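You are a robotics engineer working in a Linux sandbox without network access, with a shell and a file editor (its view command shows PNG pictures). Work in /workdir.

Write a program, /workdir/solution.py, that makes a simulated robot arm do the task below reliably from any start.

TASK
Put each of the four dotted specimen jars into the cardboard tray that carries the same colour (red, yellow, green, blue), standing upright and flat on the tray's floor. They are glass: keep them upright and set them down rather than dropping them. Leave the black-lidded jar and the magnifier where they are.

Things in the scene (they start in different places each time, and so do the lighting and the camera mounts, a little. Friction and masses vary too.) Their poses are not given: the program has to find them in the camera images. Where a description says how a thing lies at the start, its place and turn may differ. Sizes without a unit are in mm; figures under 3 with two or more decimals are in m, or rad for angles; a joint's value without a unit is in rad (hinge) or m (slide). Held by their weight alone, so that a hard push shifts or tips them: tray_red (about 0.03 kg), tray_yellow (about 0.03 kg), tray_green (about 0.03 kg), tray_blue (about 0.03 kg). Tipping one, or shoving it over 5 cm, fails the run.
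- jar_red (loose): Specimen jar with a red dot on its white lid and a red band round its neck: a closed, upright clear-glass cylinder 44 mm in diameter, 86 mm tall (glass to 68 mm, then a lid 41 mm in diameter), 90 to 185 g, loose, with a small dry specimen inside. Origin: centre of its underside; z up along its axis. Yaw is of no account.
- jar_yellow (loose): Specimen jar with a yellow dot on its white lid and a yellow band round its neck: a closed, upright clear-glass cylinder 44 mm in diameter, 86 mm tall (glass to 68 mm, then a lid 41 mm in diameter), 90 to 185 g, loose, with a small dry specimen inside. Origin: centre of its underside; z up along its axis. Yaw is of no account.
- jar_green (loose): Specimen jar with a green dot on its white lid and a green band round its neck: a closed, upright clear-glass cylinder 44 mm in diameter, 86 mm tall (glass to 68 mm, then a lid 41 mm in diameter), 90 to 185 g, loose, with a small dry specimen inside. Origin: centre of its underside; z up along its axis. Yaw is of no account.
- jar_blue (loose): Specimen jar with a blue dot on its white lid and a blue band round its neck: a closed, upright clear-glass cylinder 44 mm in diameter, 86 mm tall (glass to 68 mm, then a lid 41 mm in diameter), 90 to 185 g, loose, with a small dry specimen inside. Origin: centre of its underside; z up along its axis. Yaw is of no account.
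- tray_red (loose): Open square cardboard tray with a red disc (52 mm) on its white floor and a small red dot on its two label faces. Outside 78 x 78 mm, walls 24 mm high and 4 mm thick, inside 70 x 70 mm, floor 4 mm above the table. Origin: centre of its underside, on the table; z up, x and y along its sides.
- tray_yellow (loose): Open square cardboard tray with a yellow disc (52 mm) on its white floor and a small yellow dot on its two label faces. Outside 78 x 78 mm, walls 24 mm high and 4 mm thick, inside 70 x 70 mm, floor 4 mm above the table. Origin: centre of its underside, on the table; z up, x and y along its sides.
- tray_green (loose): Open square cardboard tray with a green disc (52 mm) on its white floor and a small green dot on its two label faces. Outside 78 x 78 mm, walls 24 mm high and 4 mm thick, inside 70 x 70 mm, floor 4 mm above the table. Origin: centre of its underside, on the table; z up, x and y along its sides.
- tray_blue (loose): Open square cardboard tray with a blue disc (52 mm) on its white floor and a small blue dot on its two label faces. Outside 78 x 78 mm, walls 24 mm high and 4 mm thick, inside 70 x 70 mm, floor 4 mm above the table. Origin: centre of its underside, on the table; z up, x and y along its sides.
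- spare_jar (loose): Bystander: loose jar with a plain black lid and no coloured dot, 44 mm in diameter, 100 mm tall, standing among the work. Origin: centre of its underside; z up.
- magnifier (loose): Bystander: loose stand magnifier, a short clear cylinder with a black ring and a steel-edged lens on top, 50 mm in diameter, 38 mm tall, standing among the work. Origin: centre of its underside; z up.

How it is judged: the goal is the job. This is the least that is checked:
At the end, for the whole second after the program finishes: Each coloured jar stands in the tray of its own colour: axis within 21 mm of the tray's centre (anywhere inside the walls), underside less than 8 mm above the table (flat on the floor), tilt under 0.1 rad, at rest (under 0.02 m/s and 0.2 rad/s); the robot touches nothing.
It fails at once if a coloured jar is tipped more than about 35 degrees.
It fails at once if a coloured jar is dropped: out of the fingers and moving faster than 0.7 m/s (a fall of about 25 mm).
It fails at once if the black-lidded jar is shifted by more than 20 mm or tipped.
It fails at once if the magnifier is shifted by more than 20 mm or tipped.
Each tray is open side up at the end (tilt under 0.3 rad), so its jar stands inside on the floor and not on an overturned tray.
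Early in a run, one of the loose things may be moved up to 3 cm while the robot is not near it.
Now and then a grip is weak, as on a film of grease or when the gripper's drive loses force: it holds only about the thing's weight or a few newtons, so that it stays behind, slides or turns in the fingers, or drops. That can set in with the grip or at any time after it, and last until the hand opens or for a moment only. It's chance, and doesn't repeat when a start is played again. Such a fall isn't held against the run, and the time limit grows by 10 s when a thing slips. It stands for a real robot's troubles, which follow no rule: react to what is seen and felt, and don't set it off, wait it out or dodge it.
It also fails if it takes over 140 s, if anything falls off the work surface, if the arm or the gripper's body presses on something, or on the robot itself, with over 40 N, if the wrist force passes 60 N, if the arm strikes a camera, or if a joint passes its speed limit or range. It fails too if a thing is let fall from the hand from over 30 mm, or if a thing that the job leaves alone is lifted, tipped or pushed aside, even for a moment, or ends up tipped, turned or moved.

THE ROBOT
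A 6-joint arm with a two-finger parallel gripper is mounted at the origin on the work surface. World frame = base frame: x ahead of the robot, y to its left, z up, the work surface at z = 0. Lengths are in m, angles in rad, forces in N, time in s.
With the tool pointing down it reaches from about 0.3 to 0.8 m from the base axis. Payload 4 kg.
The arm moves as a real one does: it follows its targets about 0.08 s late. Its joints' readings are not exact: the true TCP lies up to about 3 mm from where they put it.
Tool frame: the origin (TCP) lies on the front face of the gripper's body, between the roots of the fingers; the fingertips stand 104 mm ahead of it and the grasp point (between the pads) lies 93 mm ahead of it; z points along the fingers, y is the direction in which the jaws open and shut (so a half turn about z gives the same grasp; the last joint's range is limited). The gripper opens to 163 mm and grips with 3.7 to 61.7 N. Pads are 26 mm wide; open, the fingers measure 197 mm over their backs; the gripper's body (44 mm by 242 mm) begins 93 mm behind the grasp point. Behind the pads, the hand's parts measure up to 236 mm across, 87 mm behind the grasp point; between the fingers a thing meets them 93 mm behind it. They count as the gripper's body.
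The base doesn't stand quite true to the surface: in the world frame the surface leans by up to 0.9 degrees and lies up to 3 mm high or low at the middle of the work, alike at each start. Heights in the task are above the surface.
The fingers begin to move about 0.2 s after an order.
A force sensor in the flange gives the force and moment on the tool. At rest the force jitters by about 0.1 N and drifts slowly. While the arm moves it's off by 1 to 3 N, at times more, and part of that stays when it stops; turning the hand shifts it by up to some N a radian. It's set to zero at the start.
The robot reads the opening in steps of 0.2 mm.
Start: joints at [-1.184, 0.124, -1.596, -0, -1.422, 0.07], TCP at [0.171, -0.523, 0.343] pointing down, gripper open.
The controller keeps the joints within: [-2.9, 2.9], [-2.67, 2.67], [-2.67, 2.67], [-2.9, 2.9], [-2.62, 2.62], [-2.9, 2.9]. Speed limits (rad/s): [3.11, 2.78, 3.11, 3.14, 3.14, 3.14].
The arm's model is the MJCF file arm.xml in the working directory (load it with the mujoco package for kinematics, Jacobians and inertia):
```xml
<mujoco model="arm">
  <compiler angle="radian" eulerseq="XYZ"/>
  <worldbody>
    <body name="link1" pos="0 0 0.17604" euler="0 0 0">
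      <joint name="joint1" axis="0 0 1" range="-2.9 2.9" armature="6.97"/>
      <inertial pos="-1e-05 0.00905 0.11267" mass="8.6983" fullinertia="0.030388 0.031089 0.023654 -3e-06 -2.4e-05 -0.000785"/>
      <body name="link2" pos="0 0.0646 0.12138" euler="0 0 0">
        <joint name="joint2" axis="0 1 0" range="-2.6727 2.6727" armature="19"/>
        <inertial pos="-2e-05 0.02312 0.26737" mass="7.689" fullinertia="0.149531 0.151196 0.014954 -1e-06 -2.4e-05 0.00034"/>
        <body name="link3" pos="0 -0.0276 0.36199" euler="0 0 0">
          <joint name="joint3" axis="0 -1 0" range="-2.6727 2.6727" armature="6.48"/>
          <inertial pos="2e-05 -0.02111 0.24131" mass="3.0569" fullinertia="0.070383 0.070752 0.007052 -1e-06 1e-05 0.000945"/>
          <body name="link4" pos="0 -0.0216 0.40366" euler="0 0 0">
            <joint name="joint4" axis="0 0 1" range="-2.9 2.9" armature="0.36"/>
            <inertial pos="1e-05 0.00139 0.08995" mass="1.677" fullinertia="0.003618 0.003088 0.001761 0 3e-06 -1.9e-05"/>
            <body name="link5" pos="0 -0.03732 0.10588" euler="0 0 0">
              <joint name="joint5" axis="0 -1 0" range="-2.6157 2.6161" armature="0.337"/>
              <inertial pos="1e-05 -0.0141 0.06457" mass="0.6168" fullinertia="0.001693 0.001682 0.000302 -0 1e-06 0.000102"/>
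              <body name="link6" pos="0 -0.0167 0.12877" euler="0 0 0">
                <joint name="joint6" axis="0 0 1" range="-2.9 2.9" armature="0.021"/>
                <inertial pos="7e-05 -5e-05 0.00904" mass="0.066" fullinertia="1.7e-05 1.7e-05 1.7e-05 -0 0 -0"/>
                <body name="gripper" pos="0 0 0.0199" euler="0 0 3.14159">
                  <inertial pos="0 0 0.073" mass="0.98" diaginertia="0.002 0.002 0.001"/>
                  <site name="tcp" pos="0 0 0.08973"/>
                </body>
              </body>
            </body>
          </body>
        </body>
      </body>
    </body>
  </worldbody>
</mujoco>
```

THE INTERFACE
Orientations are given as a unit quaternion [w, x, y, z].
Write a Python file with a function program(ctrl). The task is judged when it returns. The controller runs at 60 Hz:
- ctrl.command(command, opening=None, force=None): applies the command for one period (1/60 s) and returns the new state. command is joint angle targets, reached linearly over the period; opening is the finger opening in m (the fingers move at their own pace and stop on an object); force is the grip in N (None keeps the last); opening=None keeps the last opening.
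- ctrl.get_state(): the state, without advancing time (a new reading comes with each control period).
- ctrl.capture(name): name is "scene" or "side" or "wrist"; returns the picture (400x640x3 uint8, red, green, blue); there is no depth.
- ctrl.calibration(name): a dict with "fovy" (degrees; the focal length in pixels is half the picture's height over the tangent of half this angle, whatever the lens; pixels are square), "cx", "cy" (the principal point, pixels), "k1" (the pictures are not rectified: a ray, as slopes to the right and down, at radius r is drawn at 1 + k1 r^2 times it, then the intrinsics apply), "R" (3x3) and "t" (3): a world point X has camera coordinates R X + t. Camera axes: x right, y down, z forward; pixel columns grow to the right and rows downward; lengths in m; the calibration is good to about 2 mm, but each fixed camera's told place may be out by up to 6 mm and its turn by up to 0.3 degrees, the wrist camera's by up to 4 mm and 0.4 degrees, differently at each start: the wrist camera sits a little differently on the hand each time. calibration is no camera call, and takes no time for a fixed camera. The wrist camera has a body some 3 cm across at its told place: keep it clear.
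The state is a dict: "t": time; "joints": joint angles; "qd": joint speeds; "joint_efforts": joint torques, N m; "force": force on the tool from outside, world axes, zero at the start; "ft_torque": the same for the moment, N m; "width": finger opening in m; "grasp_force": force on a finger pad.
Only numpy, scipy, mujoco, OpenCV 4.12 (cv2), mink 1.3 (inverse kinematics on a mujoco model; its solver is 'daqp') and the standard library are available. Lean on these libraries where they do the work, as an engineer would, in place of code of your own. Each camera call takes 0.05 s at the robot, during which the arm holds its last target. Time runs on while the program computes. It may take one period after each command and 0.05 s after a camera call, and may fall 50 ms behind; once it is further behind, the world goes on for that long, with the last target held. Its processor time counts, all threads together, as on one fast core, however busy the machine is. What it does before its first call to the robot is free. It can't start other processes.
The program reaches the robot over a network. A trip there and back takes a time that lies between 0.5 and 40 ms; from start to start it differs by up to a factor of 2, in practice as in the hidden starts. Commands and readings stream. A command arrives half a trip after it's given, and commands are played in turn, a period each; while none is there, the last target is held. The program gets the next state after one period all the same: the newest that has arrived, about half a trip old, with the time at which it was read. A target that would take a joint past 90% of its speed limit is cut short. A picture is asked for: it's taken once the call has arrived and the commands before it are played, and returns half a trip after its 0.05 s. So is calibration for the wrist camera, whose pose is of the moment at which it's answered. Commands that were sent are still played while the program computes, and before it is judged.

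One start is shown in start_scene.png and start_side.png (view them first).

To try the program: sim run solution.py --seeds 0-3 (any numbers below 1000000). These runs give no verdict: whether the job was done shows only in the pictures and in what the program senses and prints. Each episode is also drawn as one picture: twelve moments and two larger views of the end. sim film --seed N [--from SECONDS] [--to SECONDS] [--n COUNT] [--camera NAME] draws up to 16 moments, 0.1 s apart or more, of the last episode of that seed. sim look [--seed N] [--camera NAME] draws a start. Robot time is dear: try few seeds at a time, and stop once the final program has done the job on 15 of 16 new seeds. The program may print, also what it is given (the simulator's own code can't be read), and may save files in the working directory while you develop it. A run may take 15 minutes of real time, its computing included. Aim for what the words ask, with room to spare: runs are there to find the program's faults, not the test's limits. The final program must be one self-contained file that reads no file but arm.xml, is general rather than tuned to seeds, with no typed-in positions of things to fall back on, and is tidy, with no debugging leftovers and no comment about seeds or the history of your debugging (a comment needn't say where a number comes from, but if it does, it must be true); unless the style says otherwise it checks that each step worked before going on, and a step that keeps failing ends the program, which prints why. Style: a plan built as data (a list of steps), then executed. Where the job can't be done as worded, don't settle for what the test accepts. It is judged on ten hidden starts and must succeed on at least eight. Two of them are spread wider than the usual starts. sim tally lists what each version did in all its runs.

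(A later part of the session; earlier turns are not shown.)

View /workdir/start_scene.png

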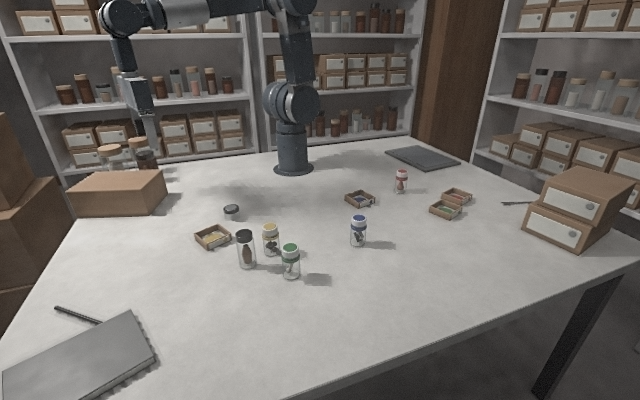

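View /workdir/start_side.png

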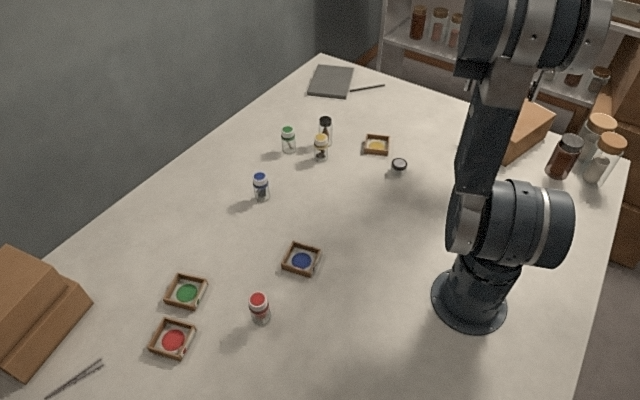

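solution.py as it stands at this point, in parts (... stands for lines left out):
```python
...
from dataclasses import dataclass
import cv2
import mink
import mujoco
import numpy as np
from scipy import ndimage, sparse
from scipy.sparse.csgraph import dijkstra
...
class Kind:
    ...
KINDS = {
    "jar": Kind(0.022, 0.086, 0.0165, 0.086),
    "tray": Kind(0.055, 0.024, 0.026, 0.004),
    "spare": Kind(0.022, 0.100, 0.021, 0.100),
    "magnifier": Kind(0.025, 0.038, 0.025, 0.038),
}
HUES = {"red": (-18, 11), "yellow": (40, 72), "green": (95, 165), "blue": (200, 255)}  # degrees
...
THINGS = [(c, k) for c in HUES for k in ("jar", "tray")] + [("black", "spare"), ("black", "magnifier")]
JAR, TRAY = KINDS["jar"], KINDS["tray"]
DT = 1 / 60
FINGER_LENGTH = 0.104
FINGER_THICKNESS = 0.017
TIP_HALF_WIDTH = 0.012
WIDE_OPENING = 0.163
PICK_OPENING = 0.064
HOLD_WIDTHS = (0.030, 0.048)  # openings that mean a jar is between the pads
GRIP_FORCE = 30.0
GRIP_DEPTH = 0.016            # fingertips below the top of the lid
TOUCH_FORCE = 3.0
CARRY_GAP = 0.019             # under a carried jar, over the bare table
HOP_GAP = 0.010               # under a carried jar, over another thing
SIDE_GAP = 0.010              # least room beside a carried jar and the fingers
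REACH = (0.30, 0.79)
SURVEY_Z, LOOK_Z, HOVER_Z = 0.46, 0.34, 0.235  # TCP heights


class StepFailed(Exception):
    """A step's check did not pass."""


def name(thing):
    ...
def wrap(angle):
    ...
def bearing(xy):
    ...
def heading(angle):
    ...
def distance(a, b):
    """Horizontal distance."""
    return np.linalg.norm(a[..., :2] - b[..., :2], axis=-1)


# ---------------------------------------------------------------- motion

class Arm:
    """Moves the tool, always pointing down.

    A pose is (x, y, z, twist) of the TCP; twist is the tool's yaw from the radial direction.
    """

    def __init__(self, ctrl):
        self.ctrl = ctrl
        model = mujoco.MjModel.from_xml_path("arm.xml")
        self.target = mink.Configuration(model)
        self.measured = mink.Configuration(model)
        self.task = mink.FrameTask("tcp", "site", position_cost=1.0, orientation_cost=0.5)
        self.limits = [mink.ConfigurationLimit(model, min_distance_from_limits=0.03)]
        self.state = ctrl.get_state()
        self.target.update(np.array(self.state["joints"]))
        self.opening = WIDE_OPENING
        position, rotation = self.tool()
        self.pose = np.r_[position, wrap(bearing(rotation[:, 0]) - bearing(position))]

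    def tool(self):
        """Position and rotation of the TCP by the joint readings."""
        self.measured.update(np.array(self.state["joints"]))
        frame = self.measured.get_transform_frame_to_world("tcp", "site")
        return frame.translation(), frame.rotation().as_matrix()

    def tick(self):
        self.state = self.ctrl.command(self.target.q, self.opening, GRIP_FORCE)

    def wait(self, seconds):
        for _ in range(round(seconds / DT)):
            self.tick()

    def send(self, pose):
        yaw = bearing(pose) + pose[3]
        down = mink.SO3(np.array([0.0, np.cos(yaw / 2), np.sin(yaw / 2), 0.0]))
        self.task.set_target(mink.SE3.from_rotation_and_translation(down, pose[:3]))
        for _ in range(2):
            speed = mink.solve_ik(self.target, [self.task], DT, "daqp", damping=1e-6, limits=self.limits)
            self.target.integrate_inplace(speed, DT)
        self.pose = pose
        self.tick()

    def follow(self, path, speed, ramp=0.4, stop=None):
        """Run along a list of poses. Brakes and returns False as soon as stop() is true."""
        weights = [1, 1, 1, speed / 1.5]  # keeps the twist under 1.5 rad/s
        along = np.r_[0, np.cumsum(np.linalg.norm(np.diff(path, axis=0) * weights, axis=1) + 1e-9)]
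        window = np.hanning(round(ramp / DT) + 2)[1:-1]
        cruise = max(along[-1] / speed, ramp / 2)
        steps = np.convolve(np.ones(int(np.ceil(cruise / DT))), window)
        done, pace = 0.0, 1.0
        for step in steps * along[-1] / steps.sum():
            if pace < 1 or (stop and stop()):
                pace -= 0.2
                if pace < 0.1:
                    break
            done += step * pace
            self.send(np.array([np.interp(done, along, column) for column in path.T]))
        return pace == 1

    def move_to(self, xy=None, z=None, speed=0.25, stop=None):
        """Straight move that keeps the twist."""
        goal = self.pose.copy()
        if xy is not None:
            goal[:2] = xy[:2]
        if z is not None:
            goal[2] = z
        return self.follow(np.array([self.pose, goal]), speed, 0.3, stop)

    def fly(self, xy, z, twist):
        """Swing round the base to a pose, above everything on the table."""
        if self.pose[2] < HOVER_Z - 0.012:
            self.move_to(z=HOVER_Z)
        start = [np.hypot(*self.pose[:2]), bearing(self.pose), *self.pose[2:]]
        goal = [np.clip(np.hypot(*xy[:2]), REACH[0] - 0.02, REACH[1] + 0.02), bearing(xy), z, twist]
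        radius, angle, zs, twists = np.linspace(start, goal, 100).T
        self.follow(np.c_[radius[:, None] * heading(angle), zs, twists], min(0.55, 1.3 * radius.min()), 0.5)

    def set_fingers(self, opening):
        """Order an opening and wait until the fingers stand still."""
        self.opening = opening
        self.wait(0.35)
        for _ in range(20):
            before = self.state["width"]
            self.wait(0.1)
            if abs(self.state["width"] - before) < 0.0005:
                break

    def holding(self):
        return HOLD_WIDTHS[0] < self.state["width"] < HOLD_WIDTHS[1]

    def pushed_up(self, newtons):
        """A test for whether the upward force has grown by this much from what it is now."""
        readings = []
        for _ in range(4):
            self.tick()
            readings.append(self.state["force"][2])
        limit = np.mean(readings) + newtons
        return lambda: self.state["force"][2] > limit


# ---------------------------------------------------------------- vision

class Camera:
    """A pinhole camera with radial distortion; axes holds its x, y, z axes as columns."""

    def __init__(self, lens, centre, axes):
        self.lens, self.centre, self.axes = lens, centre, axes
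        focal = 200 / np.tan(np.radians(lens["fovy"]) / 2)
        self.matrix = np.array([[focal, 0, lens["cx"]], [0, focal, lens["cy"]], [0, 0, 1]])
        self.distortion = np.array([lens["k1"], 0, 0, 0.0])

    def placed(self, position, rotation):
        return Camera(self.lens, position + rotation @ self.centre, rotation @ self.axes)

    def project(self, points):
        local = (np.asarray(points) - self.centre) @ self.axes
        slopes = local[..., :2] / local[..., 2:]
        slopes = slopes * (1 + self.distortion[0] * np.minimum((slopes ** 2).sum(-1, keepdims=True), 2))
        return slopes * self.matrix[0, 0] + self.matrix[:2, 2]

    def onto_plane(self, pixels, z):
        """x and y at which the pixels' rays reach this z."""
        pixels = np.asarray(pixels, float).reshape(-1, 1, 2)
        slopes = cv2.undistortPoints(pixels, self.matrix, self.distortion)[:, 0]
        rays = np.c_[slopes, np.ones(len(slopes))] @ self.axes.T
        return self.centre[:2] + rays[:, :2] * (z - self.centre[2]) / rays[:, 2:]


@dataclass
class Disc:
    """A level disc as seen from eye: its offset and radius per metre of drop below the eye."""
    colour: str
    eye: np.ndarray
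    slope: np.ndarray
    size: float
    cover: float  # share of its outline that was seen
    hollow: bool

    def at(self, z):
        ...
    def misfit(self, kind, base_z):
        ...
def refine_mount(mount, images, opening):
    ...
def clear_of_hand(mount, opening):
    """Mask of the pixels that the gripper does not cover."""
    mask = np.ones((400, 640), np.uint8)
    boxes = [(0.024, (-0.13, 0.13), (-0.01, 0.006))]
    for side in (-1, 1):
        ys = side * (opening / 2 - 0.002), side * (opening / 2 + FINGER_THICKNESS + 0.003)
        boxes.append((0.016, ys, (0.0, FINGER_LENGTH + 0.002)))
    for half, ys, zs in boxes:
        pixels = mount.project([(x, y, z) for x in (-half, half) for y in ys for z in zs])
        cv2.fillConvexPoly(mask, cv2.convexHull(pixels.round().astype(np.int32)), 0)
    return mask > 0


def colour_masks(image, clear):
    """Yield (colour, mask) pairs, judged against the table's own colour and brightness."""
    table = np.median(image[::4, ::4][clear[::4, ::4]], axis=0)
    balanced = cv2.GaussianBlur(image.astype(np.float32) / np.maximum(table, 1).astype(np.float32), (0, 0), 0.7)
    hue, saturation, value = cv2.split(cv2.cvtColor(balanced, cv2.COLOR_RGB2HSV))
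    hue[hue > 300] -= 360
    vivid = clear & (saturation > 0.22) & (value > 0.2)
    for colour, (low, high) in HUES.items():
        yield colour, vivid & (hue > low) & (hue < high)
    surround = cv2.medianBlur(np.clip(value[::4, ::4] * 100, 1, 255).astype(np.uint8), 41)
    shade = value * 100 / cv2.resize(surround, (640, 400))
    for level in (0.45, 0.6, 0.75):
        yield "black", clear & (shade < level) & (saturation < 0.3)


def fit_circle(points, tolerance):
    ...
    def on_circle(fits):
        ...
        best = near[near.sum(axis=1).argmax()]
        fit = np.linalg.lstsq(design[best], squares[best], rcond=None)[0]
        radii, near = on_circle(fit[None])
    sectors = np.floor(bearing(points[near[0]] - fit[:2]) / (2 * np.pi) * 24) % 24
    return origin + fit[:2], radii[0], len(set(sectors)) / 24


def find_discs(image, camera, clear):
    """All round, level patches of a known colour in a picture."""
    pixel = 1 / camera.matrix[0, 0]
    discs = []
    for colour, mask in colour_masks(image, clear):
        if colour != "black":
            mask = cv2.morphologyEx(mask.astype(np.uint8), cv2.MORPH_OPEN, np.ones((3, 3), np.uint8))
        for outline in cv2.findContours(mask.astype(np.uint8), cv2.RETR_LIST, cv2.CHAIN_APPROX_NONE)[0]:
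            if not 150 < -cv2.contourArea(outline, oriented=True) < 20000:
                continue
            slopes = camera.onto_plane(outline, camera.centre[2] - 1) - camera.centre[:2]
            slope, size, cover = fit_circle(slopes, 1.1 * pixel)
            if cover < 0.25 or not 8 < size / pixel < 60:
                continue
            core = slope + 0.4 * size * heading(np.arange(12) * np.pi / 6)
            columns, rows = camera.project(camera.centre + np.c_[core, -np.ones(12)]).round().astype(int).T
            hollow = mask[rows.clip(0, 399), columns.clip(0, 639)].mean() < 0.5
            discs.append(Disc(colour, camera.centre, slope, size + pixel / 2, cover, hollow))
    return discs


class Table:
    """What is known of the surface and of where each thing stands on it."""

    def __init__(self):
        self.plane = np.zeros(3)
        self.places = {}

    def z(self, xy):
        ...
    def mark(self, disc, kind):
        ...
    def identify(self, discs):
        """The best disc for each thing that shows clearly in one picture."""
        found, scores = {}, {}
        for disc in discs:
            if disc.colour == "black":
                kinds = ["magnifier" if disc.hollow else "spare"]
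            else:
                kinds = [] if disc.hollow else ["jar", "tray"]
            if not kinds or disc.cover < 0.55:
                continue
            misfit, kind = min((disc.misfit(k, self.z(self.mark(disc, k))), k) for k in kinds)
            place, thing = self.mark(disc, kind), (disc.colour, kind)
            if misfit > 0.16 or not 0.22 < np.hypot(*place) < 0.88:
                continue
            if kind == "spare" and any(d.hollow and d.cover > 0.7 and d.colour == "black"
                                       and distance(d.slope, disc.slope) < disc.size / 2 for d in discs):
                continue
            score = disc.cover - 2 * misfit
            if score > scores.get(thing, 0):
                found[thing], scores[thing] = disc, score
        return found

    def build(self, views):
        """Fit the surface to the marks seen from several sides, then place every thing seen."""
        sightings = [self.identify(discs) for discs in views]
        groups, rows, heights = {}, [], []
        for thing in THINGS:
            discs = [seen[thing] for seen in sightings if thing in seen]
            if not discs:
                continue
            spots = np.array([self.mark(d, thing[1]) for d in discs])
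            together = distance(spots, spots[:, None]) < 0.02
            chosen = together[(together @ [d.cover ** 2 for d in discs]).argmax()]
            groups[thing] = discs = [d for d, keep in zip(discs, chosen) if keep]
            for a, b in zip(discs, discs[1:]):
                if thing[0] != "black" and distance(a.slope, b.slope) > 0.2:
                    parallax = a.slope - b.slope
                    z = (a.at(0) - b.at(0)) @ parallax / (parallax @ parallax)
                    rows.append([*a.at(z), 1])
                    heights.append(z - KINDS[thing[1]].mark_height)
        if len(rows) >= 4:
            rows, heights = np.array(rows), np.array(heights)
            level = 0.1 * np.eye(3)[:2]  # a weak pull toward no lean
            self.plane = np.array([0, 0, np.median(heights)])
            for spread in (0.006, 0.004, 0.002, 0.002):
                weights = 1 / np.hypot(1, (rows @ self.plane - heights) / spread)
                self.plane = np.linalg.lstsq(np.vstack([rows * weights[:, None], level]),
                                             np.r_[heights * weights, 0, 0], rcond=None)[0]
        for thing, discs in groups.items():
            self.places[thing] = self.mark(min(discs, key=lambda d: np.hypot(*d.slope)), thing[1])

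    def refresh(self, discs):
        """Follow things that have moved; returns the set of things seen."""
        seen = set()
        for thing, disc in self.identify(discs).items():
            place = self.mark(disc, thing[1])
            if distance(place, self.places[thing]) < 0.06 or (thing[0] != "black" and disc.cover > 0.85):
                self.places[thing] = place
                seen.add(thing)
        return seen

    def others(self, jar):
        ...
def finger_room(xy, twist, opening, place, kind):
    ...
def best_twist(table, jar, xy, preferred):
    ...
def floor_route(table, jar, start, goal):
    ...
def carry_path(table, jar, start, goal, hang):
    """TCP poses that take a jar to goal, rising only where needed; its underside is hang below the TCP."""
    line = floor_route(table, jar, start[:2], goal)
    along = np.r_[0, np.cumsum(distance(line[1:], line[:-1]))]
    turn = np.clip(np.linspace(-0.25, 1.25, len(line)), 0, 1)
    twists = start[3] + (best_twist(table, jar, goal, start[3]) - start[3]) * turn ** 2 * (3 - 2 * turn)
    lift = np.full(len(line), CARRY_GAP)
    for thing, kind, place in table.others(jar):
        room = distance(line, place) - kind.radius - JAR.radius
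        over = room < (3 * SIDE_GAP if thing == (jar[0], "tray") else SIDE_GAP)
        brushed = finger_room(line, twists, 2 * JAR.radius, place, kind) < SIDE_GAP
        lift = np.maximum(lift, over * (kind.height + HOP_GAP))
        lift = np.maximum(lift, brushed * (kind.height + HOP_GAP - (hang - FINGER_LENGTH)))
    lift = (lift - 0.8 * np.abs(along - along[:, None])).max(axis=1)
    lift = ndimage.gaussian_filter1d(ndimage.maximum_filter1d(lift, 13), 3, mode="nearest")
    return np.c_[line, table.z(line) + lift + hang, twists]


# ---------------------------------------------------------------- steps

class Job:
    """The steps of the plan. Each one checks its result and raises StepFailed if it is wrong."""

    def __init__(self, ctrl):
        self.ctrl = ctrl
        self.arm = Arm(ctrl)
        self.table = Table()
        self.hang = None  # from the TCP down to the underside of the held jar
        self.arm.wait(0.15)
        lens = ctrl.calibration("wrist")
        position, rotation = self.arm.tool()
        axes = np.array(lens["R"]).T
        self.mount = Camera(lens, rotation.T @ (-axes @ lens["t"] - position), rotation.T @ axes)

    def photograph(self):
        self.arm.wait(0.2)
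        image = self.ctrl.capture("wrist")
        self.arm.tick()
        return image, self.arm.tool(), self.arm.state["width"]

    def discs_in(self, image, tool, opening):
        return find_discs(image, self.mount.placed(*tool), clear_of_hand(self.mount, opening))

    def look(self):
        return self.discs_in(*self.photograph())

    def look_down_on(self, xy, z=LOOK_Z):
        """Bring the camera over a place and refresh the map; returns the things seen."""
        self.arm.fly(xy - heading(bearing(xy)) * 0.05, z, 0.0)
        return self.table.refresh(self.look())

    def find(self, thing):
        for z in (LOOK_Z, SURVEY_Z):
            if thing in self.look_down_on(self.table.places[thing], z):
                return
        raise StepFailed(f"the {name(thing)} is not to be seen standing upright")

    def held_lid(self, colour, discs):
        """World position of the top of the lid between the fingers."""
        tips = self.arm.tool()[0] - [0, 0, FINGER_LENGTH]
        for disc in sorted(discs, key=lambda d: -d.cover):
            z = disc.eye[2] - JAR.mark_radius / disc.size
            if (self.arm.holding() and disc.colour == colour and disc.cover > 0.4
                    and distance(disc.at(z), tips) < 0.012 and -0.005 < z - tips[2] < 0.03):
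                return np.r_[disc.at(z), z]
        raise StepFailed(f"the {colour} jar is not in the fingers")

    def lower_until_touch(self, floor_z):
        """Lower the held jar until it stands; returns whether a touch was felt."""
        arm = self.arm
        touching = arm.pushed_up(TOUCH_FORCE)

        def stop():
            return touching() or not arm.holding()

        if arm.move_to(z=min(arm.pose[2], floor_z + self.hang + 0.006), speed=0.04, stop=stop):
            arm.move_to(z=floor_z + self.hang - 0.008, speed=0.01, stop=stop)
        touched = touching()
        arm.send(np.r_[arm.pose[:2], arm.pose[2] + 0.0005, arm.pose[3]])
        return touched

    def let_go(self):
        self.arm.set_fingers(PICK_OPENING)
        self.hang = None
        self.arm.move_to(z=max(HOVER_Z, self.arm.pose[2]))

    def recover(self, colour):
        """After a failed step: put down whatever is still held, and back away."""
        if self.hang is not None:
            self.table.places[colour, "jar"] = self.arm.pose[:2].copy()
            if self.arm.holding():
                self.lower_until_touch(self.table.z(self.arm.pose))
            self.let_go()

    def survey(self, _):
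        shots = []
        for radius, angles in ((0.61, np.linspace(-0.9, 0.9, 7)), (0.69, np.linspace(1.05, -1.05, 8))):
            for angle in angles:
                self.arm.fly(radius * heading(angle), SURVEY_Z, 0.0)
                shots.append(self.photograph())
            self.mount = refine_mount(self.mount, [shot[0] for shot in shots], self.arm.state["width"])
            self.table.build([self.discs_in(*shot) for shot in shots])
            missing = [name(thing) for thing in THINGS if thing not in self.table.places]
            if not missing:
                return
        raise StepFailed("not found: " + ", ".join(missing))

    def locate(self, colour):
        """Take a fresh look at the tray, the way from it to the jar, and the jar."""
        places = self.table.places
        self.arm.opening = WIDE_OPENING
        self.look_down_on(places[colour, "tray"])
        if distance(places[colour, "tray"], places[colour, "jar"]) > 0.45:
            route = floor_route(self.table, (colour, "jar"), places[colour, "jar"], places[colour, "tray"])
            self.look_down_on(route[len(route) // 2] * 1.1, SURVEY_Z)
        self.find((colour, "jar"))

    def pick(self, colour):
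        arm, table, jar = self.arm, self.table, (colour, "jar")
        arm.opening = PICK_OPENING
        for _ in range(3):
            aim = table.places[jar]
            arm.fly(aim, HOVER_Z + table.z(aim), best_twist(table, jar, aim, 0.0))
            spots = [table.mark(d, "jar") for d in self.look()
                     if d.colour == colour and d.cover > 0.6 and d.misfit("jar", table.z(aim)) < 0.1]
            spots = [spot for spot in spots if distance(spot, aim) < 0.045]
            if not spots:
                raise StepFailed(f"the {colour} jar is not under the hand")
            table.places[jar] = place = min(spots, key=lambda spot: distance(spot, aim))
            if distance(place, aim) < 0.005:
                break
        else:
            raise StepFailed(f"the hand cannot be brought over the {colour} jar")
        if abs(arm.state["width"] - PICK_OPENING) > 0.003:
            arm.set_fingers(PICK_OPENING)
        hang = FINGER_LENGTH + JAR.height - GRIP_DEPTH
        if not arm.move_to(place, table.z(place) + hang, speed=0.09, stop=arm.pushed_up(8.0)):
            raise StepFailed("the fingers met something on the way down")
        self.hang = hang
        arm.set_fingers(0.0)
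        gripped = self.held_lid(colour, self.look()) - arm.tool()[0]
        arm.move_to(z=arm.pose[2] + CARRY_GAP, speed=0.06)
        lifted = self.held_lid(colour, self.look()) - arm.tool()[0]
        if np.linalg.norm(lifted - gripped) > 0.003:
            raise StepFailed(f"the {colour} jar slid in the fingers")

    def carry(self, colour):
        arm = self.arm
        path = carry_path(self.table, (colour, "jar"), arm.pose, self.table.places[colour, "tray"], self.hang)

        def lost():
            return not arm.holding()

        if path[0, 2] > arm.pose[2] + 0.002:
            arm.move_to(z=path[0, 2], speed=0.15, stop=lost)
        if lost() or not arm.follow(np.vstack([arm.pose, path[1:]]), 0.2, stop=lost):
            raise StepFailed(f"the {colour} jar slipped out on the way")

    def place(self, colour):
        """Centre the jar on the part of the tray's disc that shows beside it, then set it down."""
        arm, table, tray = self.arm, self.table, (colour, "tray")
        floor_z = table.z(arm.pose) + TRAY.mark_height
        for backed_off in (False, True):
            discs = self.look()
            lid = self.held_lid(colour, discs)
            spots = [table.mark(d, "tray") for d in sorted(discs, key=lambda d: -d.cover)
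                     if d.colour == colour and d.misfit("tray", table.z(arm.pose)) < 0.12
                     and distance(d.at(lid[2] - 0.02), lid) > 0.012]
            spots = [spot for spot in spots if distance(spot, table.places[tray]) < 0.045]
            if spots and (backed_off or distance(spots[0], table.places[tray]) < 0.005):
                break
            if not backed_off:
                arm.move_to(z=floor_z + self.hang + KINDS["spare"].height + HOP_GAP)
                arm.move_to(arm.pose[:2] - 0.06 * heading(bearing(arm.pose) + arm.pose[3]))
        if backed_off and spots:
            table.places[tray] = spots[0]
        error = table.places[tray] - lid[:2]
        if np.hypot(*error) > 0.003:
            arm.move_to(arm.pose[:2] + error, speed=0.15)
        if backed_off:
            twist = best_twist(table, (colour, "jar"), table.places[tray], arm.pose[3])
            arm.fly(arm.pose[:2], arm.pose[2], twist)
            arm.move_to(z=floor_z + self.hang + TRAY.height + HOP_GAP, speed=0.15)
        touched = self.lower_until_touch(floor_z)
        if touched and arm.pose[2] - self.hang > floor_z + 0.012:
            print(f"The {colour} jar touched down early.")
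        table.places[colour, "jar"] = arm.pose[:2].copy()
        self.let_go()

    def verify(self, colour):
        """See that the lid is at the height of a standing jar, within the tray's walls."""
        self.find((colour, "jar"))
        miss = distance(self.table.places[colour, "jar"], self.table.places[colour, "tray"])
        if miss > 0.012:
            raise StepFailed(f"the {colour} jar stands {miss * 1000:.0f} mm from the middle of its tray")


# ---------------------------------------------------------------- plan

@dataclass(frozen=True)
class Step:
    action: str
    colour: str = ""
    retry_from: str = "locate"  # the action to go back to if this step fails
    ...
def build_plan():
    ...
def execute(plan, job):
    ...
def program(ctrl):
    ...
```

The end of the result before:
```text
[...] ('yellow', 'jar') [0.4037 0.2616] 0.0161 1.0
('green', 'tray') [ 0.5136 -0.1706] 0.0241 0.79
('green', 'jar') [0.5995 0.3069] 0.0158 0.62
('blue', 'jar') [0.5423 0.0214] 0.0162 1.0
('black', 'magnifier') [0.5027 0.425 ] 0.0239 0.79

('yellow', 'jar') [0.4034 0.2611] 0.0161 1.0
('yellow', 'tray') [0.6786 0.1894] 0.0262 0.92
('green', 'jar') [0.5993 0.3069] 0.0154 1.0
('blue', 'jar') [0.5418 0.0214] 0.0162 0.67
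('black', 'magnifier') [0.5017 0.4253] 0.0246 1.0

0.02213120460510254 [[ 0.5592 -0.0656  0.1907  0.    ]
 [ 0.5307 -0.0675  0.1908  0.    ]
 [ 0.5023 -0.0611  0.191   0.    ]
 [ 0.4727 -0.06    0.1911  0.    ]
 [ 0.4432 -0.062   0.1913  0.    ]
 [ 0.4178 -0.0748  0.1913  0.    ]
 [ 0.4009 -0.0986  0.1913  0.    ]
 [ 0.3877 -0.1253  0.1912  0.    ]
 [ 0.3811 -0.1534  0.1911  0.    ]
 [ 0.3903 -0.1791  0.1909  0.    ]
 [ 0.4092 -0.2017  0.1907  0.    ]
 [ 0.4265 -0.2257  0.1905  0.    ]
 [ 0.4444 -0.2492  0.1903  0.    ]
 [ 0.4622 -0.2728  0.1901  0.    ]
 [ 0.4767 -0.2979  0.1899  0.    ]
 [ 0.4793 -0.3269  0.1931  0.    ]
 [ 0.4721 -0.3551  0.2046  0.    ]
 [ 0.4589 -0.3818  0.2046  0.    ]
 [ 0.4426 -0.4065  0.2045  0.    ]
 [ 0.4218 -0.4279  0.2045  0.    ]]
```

```bash
cd /workdir; cat > wrap.txt <<'E'

import pickle, time as _time
SURVEY_ONLY = @SO@
def program(ctrl):
    np.set_printoptions(precision=4,suppress=True)
    log=dict(shots=[],trace=[],events=[])
    job=Job(ctrl); log['mount']=(job.mount.lens,job.mount.centre,job.mount.axes)
    cur=['']
    ph=job.photograph
    def photo():
        r=ph(); log['shots'].append((job.arm.state['t'],cur[0],r)); return r
    job.photograph=photo
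    tk=job.arm.tick
    def tick():
        tk(); s=job.arm.state; log['trace'].append(np.r_[s['t'],job.arm.pose,s['force'],s['width'],s['grasp_force'],s['joints']])
    job.arm.tick=tick
    notes=[]
    hl=job.held_lid
    def held(c,d):
        r=hl(c,d); p,R=job.arm.tool(); notes.append('lid %s w%.1f'%(np.round((R.T@(r-p)-[0,0,.104])*1000,1),job.arm.state['width']*1000)); return r
    job.held_lid=held
    lt=job.lower_until_touch
    def low(z):
        r=lt(z); notes.append('touch %s dz%.1f'%(r,(job.arm.pose[2]-job.hang-z)*1000)); return r
    job.lower_until_touch=low
    def wrapstep(n):
        f=getattr(job,n)
        def g(c):
            cur[0]=n+' '+c; log['events'].append((job.arm.state['t'],cur[0])); old=dict(job.table.places)
            try: return f(c)
            finally:
                for k,v in old.items():
                    d=distance(v,job.table.places[k])
                    if d>.006 and not(k==(c,'jar') and n=='place'): notes.append('MOVED %s %.0f in %s'%(name(k),d*1000,n))
                if n=='verify': notes.append('miss %.1f'%(1000*distance(job.table.places[c,'jar'],job.table.places[c,'tray'])))
                if n=='survey': log['places']=dict(job.table.places); print('mount',job.mount.centre-log['mount'][1],'plane',job.table.plane)
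                if n in('verify','recover'): print('%.1f'%job.arm.state['t'],c,'; '.join(notes)); notes.clear()
        setattr(job,n,g)
    for n in {s.action for s in build_plan()}|{'recover'}: wrapstep(n)
    try:
        execute(build_plan()[:1] if SURVEY_ONLY else build_plan(),job)
    finally:
        fn='data/run_%06d.pkl'%(int(job.mount.lens['fovy']*1e8)%1000000); print(fn); pickle.dump(log,open(fn,'wb'))
E
cat > mk.sh <<'E'
(cat solution.py; sed "s/@SO@/${1:-False}/" wrap.txt) > dev.py
E
python - <<'E'
s=open('solution.py').read()
s=s.replace('''    vivid = clear & (saturation > 0.22) & (value > 0.2)
    for colour, (low, high) in HUES.items():
        yield colour, vivid & (hue > low) & (hue < high)
''','''    for colour, (low, high) in HUES.items():
        strength = saturation * (clear & (value > 0.2) & (hue > low) & (hue < high))
        peak = cv2.dilate(strength, np.ones((7, 7), np.uint8))
        yield colour, (peak > 0.2) & (strength > 0.5 * peak)
''')
open('solution.py','w').write(s)
E
sh mk.sh True; sim run dev.py --seeds 2-7
```

```text
seed 2: ran (9.43 s, 0.17 s of it while the program computed)
  peaks (forces smoothed over 0.04 s; joint_speed as a share of its limit): {'wrist_N': 2.27, 'joint_speed': 0.31}
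  printed:
    mount [ 0.0021 -0.0011  0.0006] plane [-0.0044  0.004  -0.0001]
    All four jars were seen standing in their trays.
    data/run_798305.pkl
seed 3: ran (9.4 s, 0.18 s of it while the program computed)
  peaks (forces smoothed over 0.04 s; joint_speed as a share of its limit): {'wrist_N': 2.26, 'joint_speed': 0.31}
  printed:
    mount [-0.0004 -0.0002  0.0031] plane [-0.0045  0.0074 -0.    ]
    All four jars were seen standing in their trays.
    data/run_798305.pkl
seed 4: ran (35.81 s, 0.85 s of it while the program computed)
  peaks (forces smoothed over 0.04 s; joint_speed as a share of its limit): {'wrist_N': 2.27, 'joint_speed': 0.36}
  printed:
    mount [-0.0015 -0.0003 -0.0022] plane [-0.0091  0.0066  0.0033]
    17.1 s: survey  failed: not found: green jar.
    17.1  
    mount [-0.0015 -0.0003 -0.0022] plane [-0.009   0.0067  0.0032]
    34.3 s: survey  failed: not found: green jar.
    34.3  MOVED red tray 18 in survey
    Stopping: survey  failed 2 times; not found: green jar.
    data/run_798305.pkl
seed 5: ran (9.42 s, 0.17 s of it while the program computed)
  peaks (forces smoothed over 0.04 s; joint_speed as a share of its limit): {'wrist_N': 2.27, 'joint_speed': 0.31}
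  printed:
    mount [-0.0033 -0.0016 -0.0004] plane [-0.006   0.0056  0.0005]
    All four jars were seen standing in their trays.
    data/run_798305.pkl
seed 6: ran (9.45 s, 0.19 s of it while the program computed)
  peaks (forces smoothed over 0.04 s; joint_speed as a share of its limit): {'wrist_N': 2.27, 'joint_speed': 0.31}
  printed:
    mount [-0.0005 -0.0014  0.0042] plane [-0.006   0.006   0.0013]
    All four jars were seen standing in their trays.
    data/run_798305.pkl
seed 7: ran (9.56 s, 0.3 s of it while the program computed)
  peaks (forces smoothed over 0.04 s; joint_speed as a share of its limit): {'wrist_N': 2.27, 'joint_speed': 0.31}
  printed:
    mount [-0.0003  0.0006  0.0019] plane [-0.0033  0.0045  0.0006]
    All four jars were seen standing in their trays.
    data/run_798305.pkl
seed 2 drawn, picture: /workdir/pics/film_7_2.png
seed 3 drawn, picture: /workdir/pics/film_7_3.png
seed 4 drawn, picture: /workdir/pics/film_7_4.png
seed 5 drawn, picture: /workdir/pics/film_7_5.png
seed 6 drawn, picture: /workdir/pics/film_7_6.png
seed 7 drawn, picture: /workdir/pics/film_7_7.png
6 run
```

```bash
cd /workdir; sed -i "s/int(job.mount.lens\['fovy'\]\*1e8)/int(log['mount'][1][0]*1e10)/" wrap.txt
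python - <<'E'
s=open('solution.py').read()
s=s.replace('''    boxes = [(0.024, (-0.13, 0.13), (-0.01, 0.006))]''','''    boxes = [(0.022, (-0.12, 0.12), (-0.02, -0.005))]''')
s=s.replace('''        boxes.append((0.016, ys, (0.0, FINGER_LENGTH + 0.002)))
''','''        boxes.append((0.016, ys, (0.0, FINGER_LENGTH + 0.002)))
        boxes.append((0.020, (ys[0], side * 0.12), (-0.01, 0.006)))
''')
s=s.replace("= 0.46, 0.34, 0.235","= 0.50, 0.34, 0.235")
s=s.replace('''        for radius, angles in ((0.61, np.linspace(-0.9, 0.9, 7)), (0.69, np.linspace(1.05, -1.05, 8))):
            for angle in angles:
''','''        arc = [(0.59, angle) for angle in np.linspace(-0.9, 0.9, 7)]
        zigzag = list(zip([0.45, 0.67] * 4, np.linspace(1.05, -1.05, 8)))
        for sweep in (arc, zigzag):
            for radius, angle in sweep:
''')
open('solution.py','w').write(s)
E
sh mk.sh True; sim run dev.py --seeds 4,0,2,3 | grep -v -e peaks -e drawn
cat > off1.py <<'E'
import pickle,glob,sys,numpy as np
from solution import *
np.set_printoptions(precision=4,suppress=True)
def load(f):
    L=pickle.load(open(f,'rb')); m=Camera(*L['mount']); S=[s[2] for s in L['shots'][:7]]
    return L,refine_mount(m,[s[0] for s in S],S[0][2])
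if __name__=='__main__':
  rows=[]
  for f in sorted(glob.glob('data/run*')):
    L,m=load(f);I=[]
    for t,n,(im,tool,w) in L['shots'][1:7:4]:
        cam=m.placed(*tool);cl=clear_of_hand(m,w);D=find_discs(im,cam,cl);v=im[...,::-1].copy();v[~cl,0]=120
        for d in D:
            if d.colour=='black' and d.cover>.55 and d.misfit('magnifier' if d.hollow else 'spare',0)<.16:
                c=cam.project(np.r_[d.at(0),0]);cv2.circle(v,tuple(int(x) for x in c),int(d.size*355)+8,(0,255,255) if d.hollow else (255,0,255))
        I.append(v)
    rows.append(np.hstack(I))
  cv2.imwrite('m.png',np.vstack(rows))
E
python off1.py
```

View /workdir/m.png

```text
seed 4: ran (9.48 s, 0.19 s of it while the program computed)
  printed:
    mount [-0.0014 -0.0003 -0.0022] plane [-0.0062  0.0073  0.0016]
    All four jars were seen standing in their trays.
    data/run_638692.pkl
seed 0: ran (9.5 s, 0.18 s of it while the program computed)
  printed:
    mount [ 0.0018 -0.0013  0.0025] plane [-0.0095  0.0089  0.0027]
    All four jars were seen standing in their trays.
    data/run_651085.pkl
seed 2: ran (9.52 s, 0.23 s of it while the program computed)
  printed:
    mount [ 0.0021 -0.0011  0.0006] plane [-0.0032  0.0049 -0.0007]
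    All four jars were seen standing in their trays.
    data/run_659250.pkl
seed 3: ran (9.43 s, 0.18 s of it while the program computed)
  printed:
    mount [-0.0004 -0.0002  0.0031] plane [-0.0044  0.0075 -0.0003]
    All four jars were seen standing in their trays.
    data/run_684622.pkl
4 run
```

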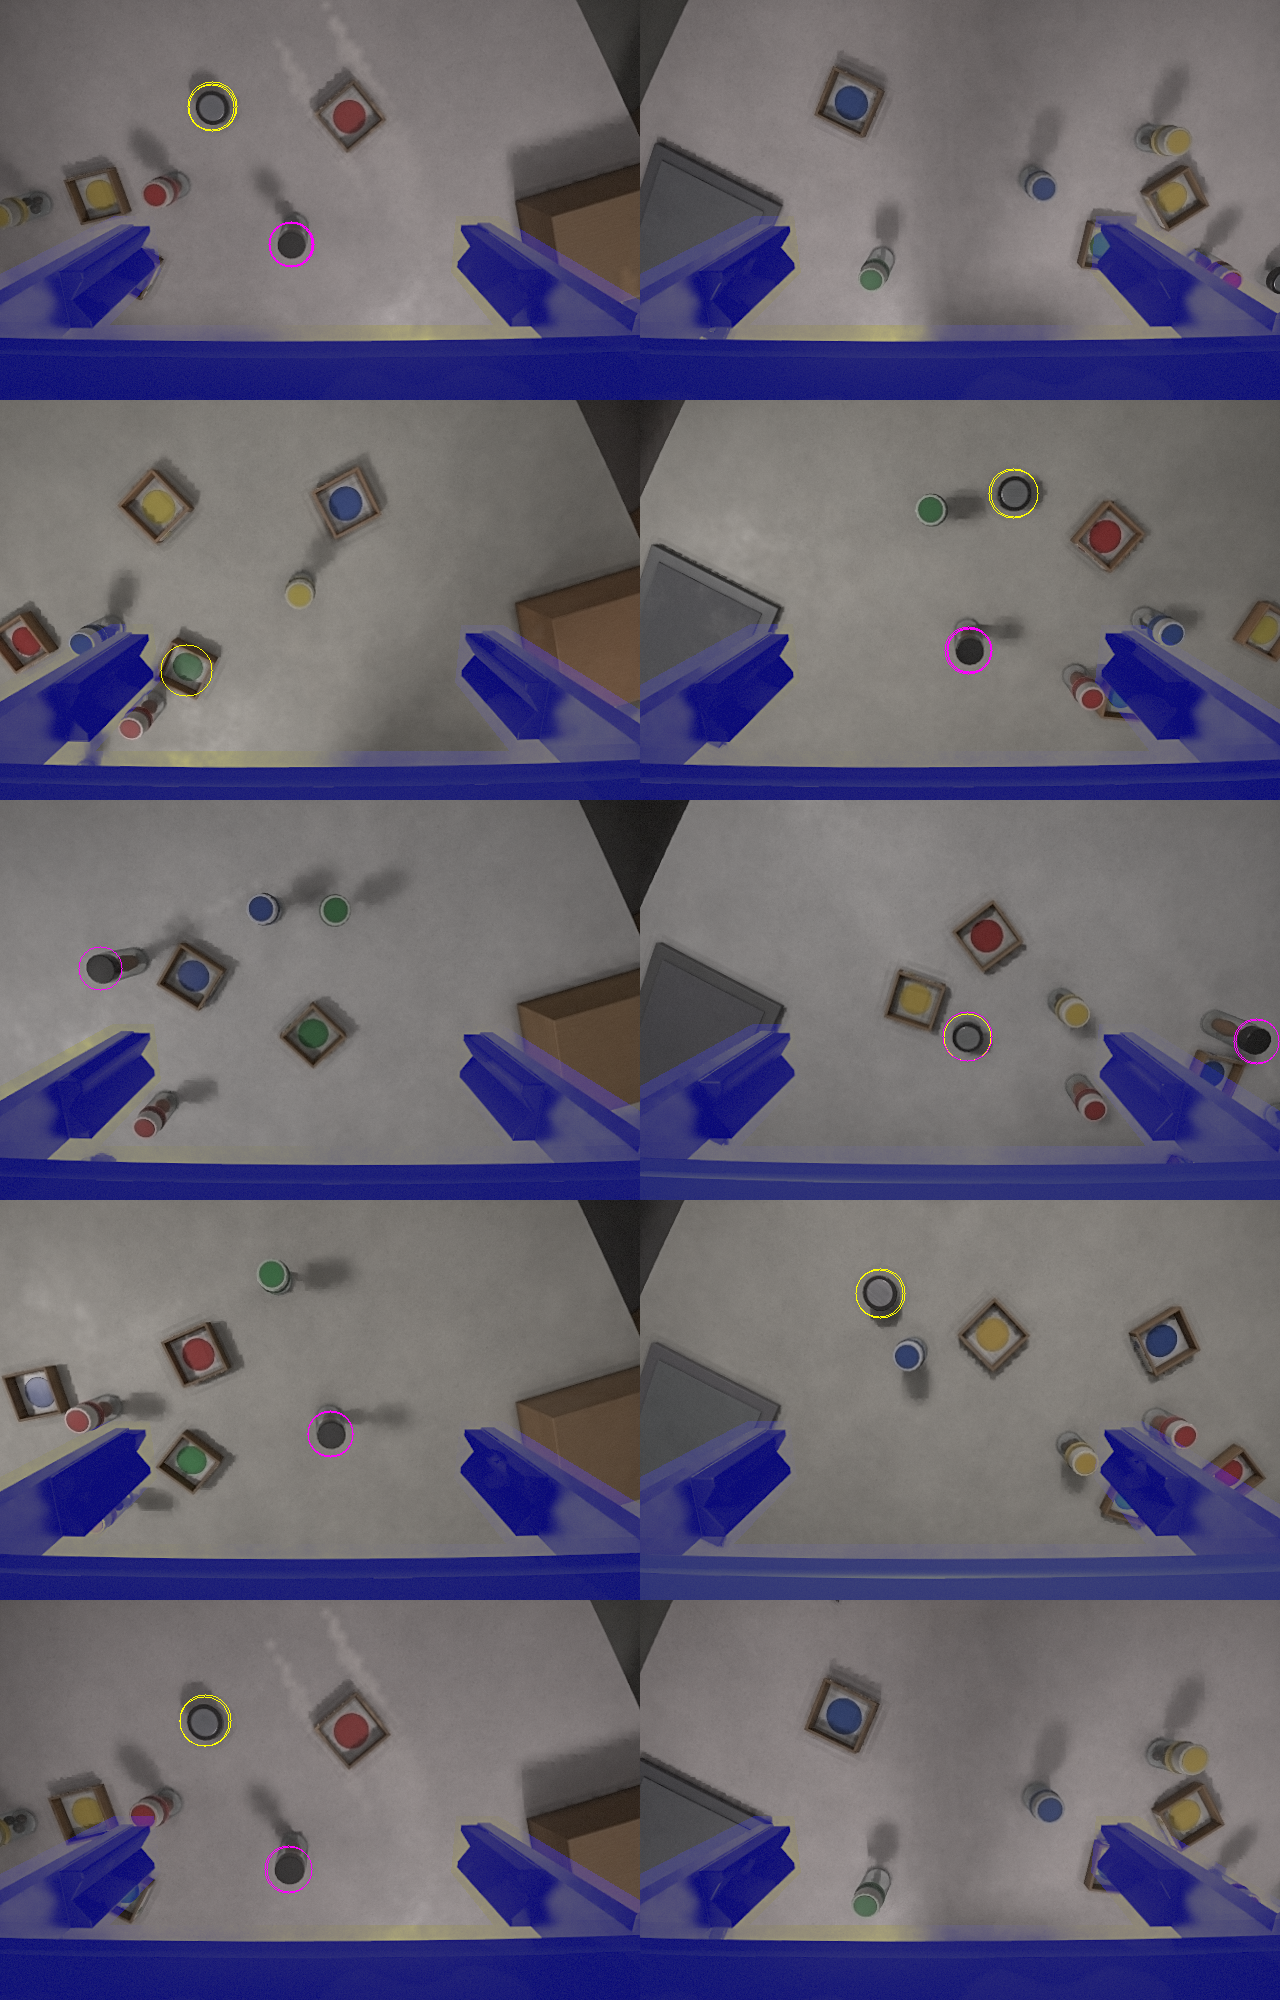

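```bash
cd /workdir; python - <<'E'
s=open('solution.py').read()
a=s.index('def colour_masks'); b=s.index('    hue, saturation, value')
s=s[:a]+'''def white_balance(image, clear):
    """The picture relative to the table's own colour and brightness."""
    table = np.median(image[::4, ::4][clear[::4, ::4]], axis=0)
    return cv2.GaussianBlur(image / np.maximum(table, 1).astype(np.float32), (0, 0), 0.7)


def colour_masks(balanced, clear):
    """Yield (colour, mask) pairs; black comes at several levels, as glare and shadow vary."""
'''+s[b:]
a=s.index('def find_discs'); b=s.index('class Table')
s=s[:a]+'''def dark_pattern(balanced, camera, slope, size):
    """The kinds that a dark round patch may be: a plain lid, a ring round a lens, or neither."""
    def ring(share):
        points = slope + share * size * heading(np.arange(24) * np.pi / 12)
        columns, rows = camera.project(camera.centre + np.c_[points, -np.ones(24)]).round().astype(int).T
        return balanced[rows.clip(0, 399), columns.clip(0, 639)]

    core, rim, outside = np.vstack([ring(0.2), ring(0.45)]), ring(0.85).mean(axis=1), ring(1.25).mean(axis=1)
    if np.ptp(core.mean(axis=0)) > 0.1 or np.percentile(rim / outside, 60) > 0.8:
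        return ()
    return ("magnifier",) if np.median(core) > 1.25 * np.median(rim) else ("spare",)


def find_discs(image, camera, clear):
    """All round, level patches of a known colour in a picture."""
    pixel = 1 / camera.matrix[0, 0]
    balanced = white_balance(image, clear)
    discs = []
    for colour, mask in colour_masks(balanced, clear):
        mask = mask.astype(np.uint8)
        if colour != "black":
            mask = cv2.morphologyEx(mask, cv2.MORPH_OPEN, np.ones((3, 3), np.uint8))
        for outline in cv2.findContours(mask, cv2.RETR_LIST, cv2.CHAIN_APPROX_NONE)[0]:
            if not 150 < -cv2.contourArea(outline, oriented=True) < 20000:
                continue
            slopes = camera.onto_plane(outline, camera.centre[2] - 1) - camera.centre[:2]
            slope, size, cover = fit_circle(slopes, 1.1 * pixel)
            size += pixel / 2  # the outline runs through the centres of the patch's outermost pixels
            if cover >= 0.25 and 8 < size / pixel < 60:
                kinds = dark_pattern(balanced, camera, slope, size) if colour == "black" else ("jar", "tray")
                discs.append(Disc(colour, kinds, camera.centre, slope, size, cover))
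    return discs


'''+s[b:]
s=s.replace("    colour: str\n    eye","    colour: str\n    kinds: tuple  # the kinds of thing whose mark it may be\n    eye").replace("    hollow: bool\n","")
s=s.replace('''            if disc.colour == "black":
                kinds = ["magnifier" if disc.hollow else "spare"]
            else:
                kinds = [] if disc.hollow else ["jar", "tray"]
            if not kinds or''','''            if not disc.kinds or''').replace("for k in kinds)","for k in disc.kinds)")
a=s.index('            if kind == "spare" and any'); b=s.index('            score = disc.cover')
s=s[:a]+s[b:]
s=s.replace('''            self.places[thing] = self.mark(min(discs, key=lambda d: np.hypot(*d.slope)), thing[1])
''','''            self.places[thing] = self.mark(min(discs, key=lambda d: np.hypot(*d.slope)), thing[1])
        for discs in views:
            self.refresh(discs)
''')
s=s.replace('''            place = self.mark(disc, thing[1])
            if distance(place''','''            place = self.mark(disc, thing[1])
            if thing not in self.places or disc.cover < 0.65 or np.hypot(*disc.slope) > 0.8:
                continue
            if distance(place''')
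open('solution.py','w').write(s)
E
cat > off2.py <<'E'
from off1 import *
for f in sys.argv[1:] or sorted(glob.glob('data/run*')):
    L,m=load(f);V=[find_discs(im,m.placed(*tool),clear_of_hand(m,w)) for t,n,(im,tool,w) in L['shots'][:7]]
    T=Table();T.build(V);S=[T.identify(D) for D in V];print(f,T.plane)
    for k in THINGS:
        if k not in T.places: print(k,'MISSING');continue
        p=T.places[k];print('%16s r%.2f a%5.2f'%(name(k),np.hypot(*p),bearing(p)),' | '.join('%3.0f %.1f %.2f'%(1000*distance(T.mark(s[k],k[1]),p),1000*s[k].size*(s[k].eye[2]-T.z(p)-KINDS[k[1]].mark_height),s[k].cover) if k in s else ' '*13 for s in S))
E
python off2.py
```

```text
data/run_638692.pkl [-0.0062  0.0073  0.0016]
         red jar r0.59 a-0.21               |   0 16.1 1.00 |   0 16.0 1.00 |   0 16.1 1.00 |   0 16.0 0.83 |               |              
        red tray r0.64 a-0.67  18 25.8 1.00 |  18 25.7 1.00 |  18 25.8 1.00 |   0 25.6 0.96 |               |               |              
      yellow jar r0.69 a 0.14               |               |   1 16.6 1.00 |   0 16.6 1.00 |   0 16.5 1.00 |   0 16.4 1.00 |   0 16.2 0.62
     yellow tray r0.64 a-0.00               |   0 26.1 1.00 |   1 25.9 0.96 |   1 25.6 1.00 |   1 25.9 1.00 |   0 26.5 1.00 |   1 25.3 0.58
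       green jar r0.44 a 0.89               |               |               |               |   0 16.1 1.00 |   0 16.3 1.00 |   0 16.2 1.00
      green tray r0.51 a 0.07               |               |   0 25.3 1.00 |   0 25.4 1.00 |   0 25.4 1.00 |               |              
        blue jar r0.57 a 0.38               |               |               |   0 16.0 1.00 |   0 16.1 1.00 |   0 16.1 1.00 |              
       blue tray r0.69 a 0.83               |               |               |   0 25.3 0.75 |   0 25.4 1.00 |   0 25.7 1.00 |   0 25.5 1.00
     black spare r0.48 a-0.53   3 19.1 0.83 |   2 18.8 1.00 |   0 19.9 0.75 |               |               |               |              
 black magnifier r0.68 a-0.37   7 26.5 0.96 |   4 25.1 1.00 |   2 24.3 1.00 |   0 25.2 0.96 |   0 25.2 0.75 |               |              
data/run_651085.pkl [-0.0095  0.0089  0.0027]
         red jar r0.44 a 0.11               |   2 16.1 1.00 |   2 16.2 1.00 |   1 15.8 1.00 |   1 15.7 1.00 |   0 15.9 1.00 |              
        red tray r0.67 a 0.24               |   5 26.1 0.83 |   4 26.2 1.00 |   3 26.2 1.00 |   2 25.7 1.00 |   1 26.0 1.00 |   0 25.6 1.00
      yellow jar r0.55 a-0.56   1 16.0 1.00 |   1 16.2 1.00 |   0 15.9 1.00 |               |               |               |              
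     yellow tray r0.71 a-0.25   4 26.4 1.00 |   3 26.2 1.00 |   2 25.8 1.00 |   1 26.1 1.00 |   0 26.1 0.92 |   1 25.9 0.75 |              
       green jar r0.67 a 0.65               |               |               |   2 16.1 1.00 |   2 16.2 1.00 |   1 15.9 1.00 |   0 15.8 1.00
      green tray r0.46 a-0.10               |   2 25.1 1.00 |   1 25.2 1.00 |   1 24.9 1.00 |   0 24.9 1.00 |               |              
        blue jar r0.58 a 0.03               |               |   2 16.3 1.00 |   1 16.3 1.00 |   1 16.1 1.00 |   0 15.9 0.75 |              
       blue tray r0.68 a-0.67   2 25.8 1.00 |   2 25.7 1.00 |   1 25.7 1.00 |   0 25.3 0.83 |   1 25.3 0.67 |               |              
     black spare r0.47 a 0.56               |               |               | 184 19.4 0.58 |   4 19.6 0.71 |   3 19.4 1.00 |   0 20.5 0.79
 black magnifier r0.69 a 0.48               |               |   8 27.6 0.67 |   6 25.4 0.79 |   6 24.0 1.00 |   3 24.0 1.00 |   0 24.6 1.00
data/run_659250.pkl [-0.0032  0.0049 -0.0007]
         red jar r0.43 a 0.07               |   4 15.9 1.00 |   3 15.9 1.00 |   2 15.8 1.00 |   1 15.8 1.00 |   0 15.7 1.00 |              
        red tray r0.63 a 0.52               |               |               |   3 26.4 1.00 |   1 25.7 1.00 |   1 25.4 1.00 |   0 25.8 1.00
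      yellow jar r0.55 a 0.28               |               |               |   2 16.3 1.00 |   1 16.4 1.00 |   0 16.3 1.00 |              
     yellow tray r0.53 a 0.72               |               |               |               |   3 27.6 0.88 |   2 26.8 1.00 |   0 26.7 1.00
       green jar r0.67 a-0.64  30 15.9 1.00 |   1 15.8 1.00 |   0 15.8 1.00 |   1 15.8 1.00 |               |               |              
      green tray r0.46 a-0.59   2 25.5 1.00 |   1 25.3 1.00 |   0 25.2 1.00 |               |               |               |              
        blue jar r0.67 a-0.49   2 15.8 1.00 |   2 15.9 1.00 |   1 15.8 1.00 |   0 15.7 1.00 |   1 15.3 0.92 |               |              
       blue tray r0.60 a-0.26   2 25.5 0.62 |   2 25.5 1.00 |   2 25.3 1.00 |   1 25.5 1.00 |   0 24.9 1.00 |               |              
     black spare r0.65 a-0.14               |   5 19.7 0.71 |   4 19.5 1.00 |   2 20.7 1.00 |   0 20.8 0.75 |   1 20.5 0.67 |              
 black magnifier r0.47 a 0.56               |               |               |               |   4 24.7 1.00 |   2 24.4 1.00 |   0 24.9 1.00
data/run_684622.pkl [-0.0044  0.0075 -0.0003]
         red jar r0.59 a-0.01               |  22 16.0 1.00 |  22 15.9 1.00 |   1 15.7 1.00 |   0 15.8 1.00 |   0 15.4 0.88 |              
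        red tray r0.62 a-0.30   3 25.9 1.00 |   2 25.7 1.00 |   1 25.6 1.00 |   1 25.7 1.00 |   0 25.5 0.92 |               |              
      yellow jar r0.48 a 0.19               |               |   2 16.1 0.67 |   2 16.1 1.00 |   1 16.0 1.00 |   0 16.0 1.00 |              
     yellow tray r0.63 a 0.51               |               |               |   3 25.9 1.00 |   2 25.9 1.00 |   1 25.8 1.00 |   0 25.8 1.00
       green jar r0.71 a-0.52   2 16.2 1.00 |   1 16.1 1.00 |   1 16.1 1.00 |   0 16.1 1.00 |               |               |              
      green tray r0.46 a-0.13               |   2 25.6 1.00 |   2 25.6 1.00 |   1 25.5 1.00 |   0 25.3 1.00 |               |              
        blue jar r0.60 a 0.71               |               |               |               |   1 16.1 1.00 |   1 16.2 1.00 |   0 16.0 1.00
       blue tray r0.70 a 0.11               |   5 24.1 0.96 |   3 25.9 1.00 |   2 25.7 1.00 |   0 25.5 1.00 |   0 25.3 1.00 |   1 24.7 0.88
     black spare r0.49 a-0.65   3 20.4 0.83 |   2 20.2 0.92 |   0 19.1 0.92 |               |               |               |              
 black magnifier r0.69 a 0.76               |               |               |   4 25.0 0.67 |   4 24.5 0.79 |   2 24.1 0.96 |   0 24.1 1.00
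data/run_798305.pkl [-0.0057  0.0067  0.0012]
         red jar r0.59 a-0.21               |               |   0 16.1 1.00 |   0 16.1 1.00 |               |               |              
        red tray r0.66 a-0.68   0 25.7 1.00 |   0 25.7 1.00 |   0 25.8 1.00 |  18 25.7 0.92 |               |               |              
      yellow jar r0.69 a 0.14               |               |   0 16.6 1.00 |   0 16.6 1.00 |   0 16.6 1.00 |   0 16.5 1.00 |              
     yellow tray r0.64 a-0.00               |   1 25.1 0.92 |   0 25.9 0.96 |   0 25.6 1.00 |   0 25.8 1.00 |   0 26.1 1.00 |              
       green jar r0.44 a 0.89               |               |               |               |               |   0 16.4 1.00 |   0 16.1 1.00
      green tray r0.51 a 0.07               |               |   0 25.4 1.00 |   0 25.4 1.00 |   0 25.3 1.00 |               |              
        blue jar r0.57 a 0.38               |               |               |               |   0 16.2 1.00 |   0 16.2 1.00 |              
       blue tray r0.69 a 0.83               |               |               |               |   1 25.4 1.00 |   0 25.5 1.00 |   0 25.6 1.00
     black spare r0.48 a-0.53   2 19.2 0.83 |   2 19.4 0.88 |   0 19.4 0.67 |               |               |               |              
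 black magnifier r0.68 a-0.37   4 24.4 0.79 |   4 25.0 1.00 |   2 24.5 1.00 |   0 24.1 1.00 |   0 23.7 0.75 |               |
```

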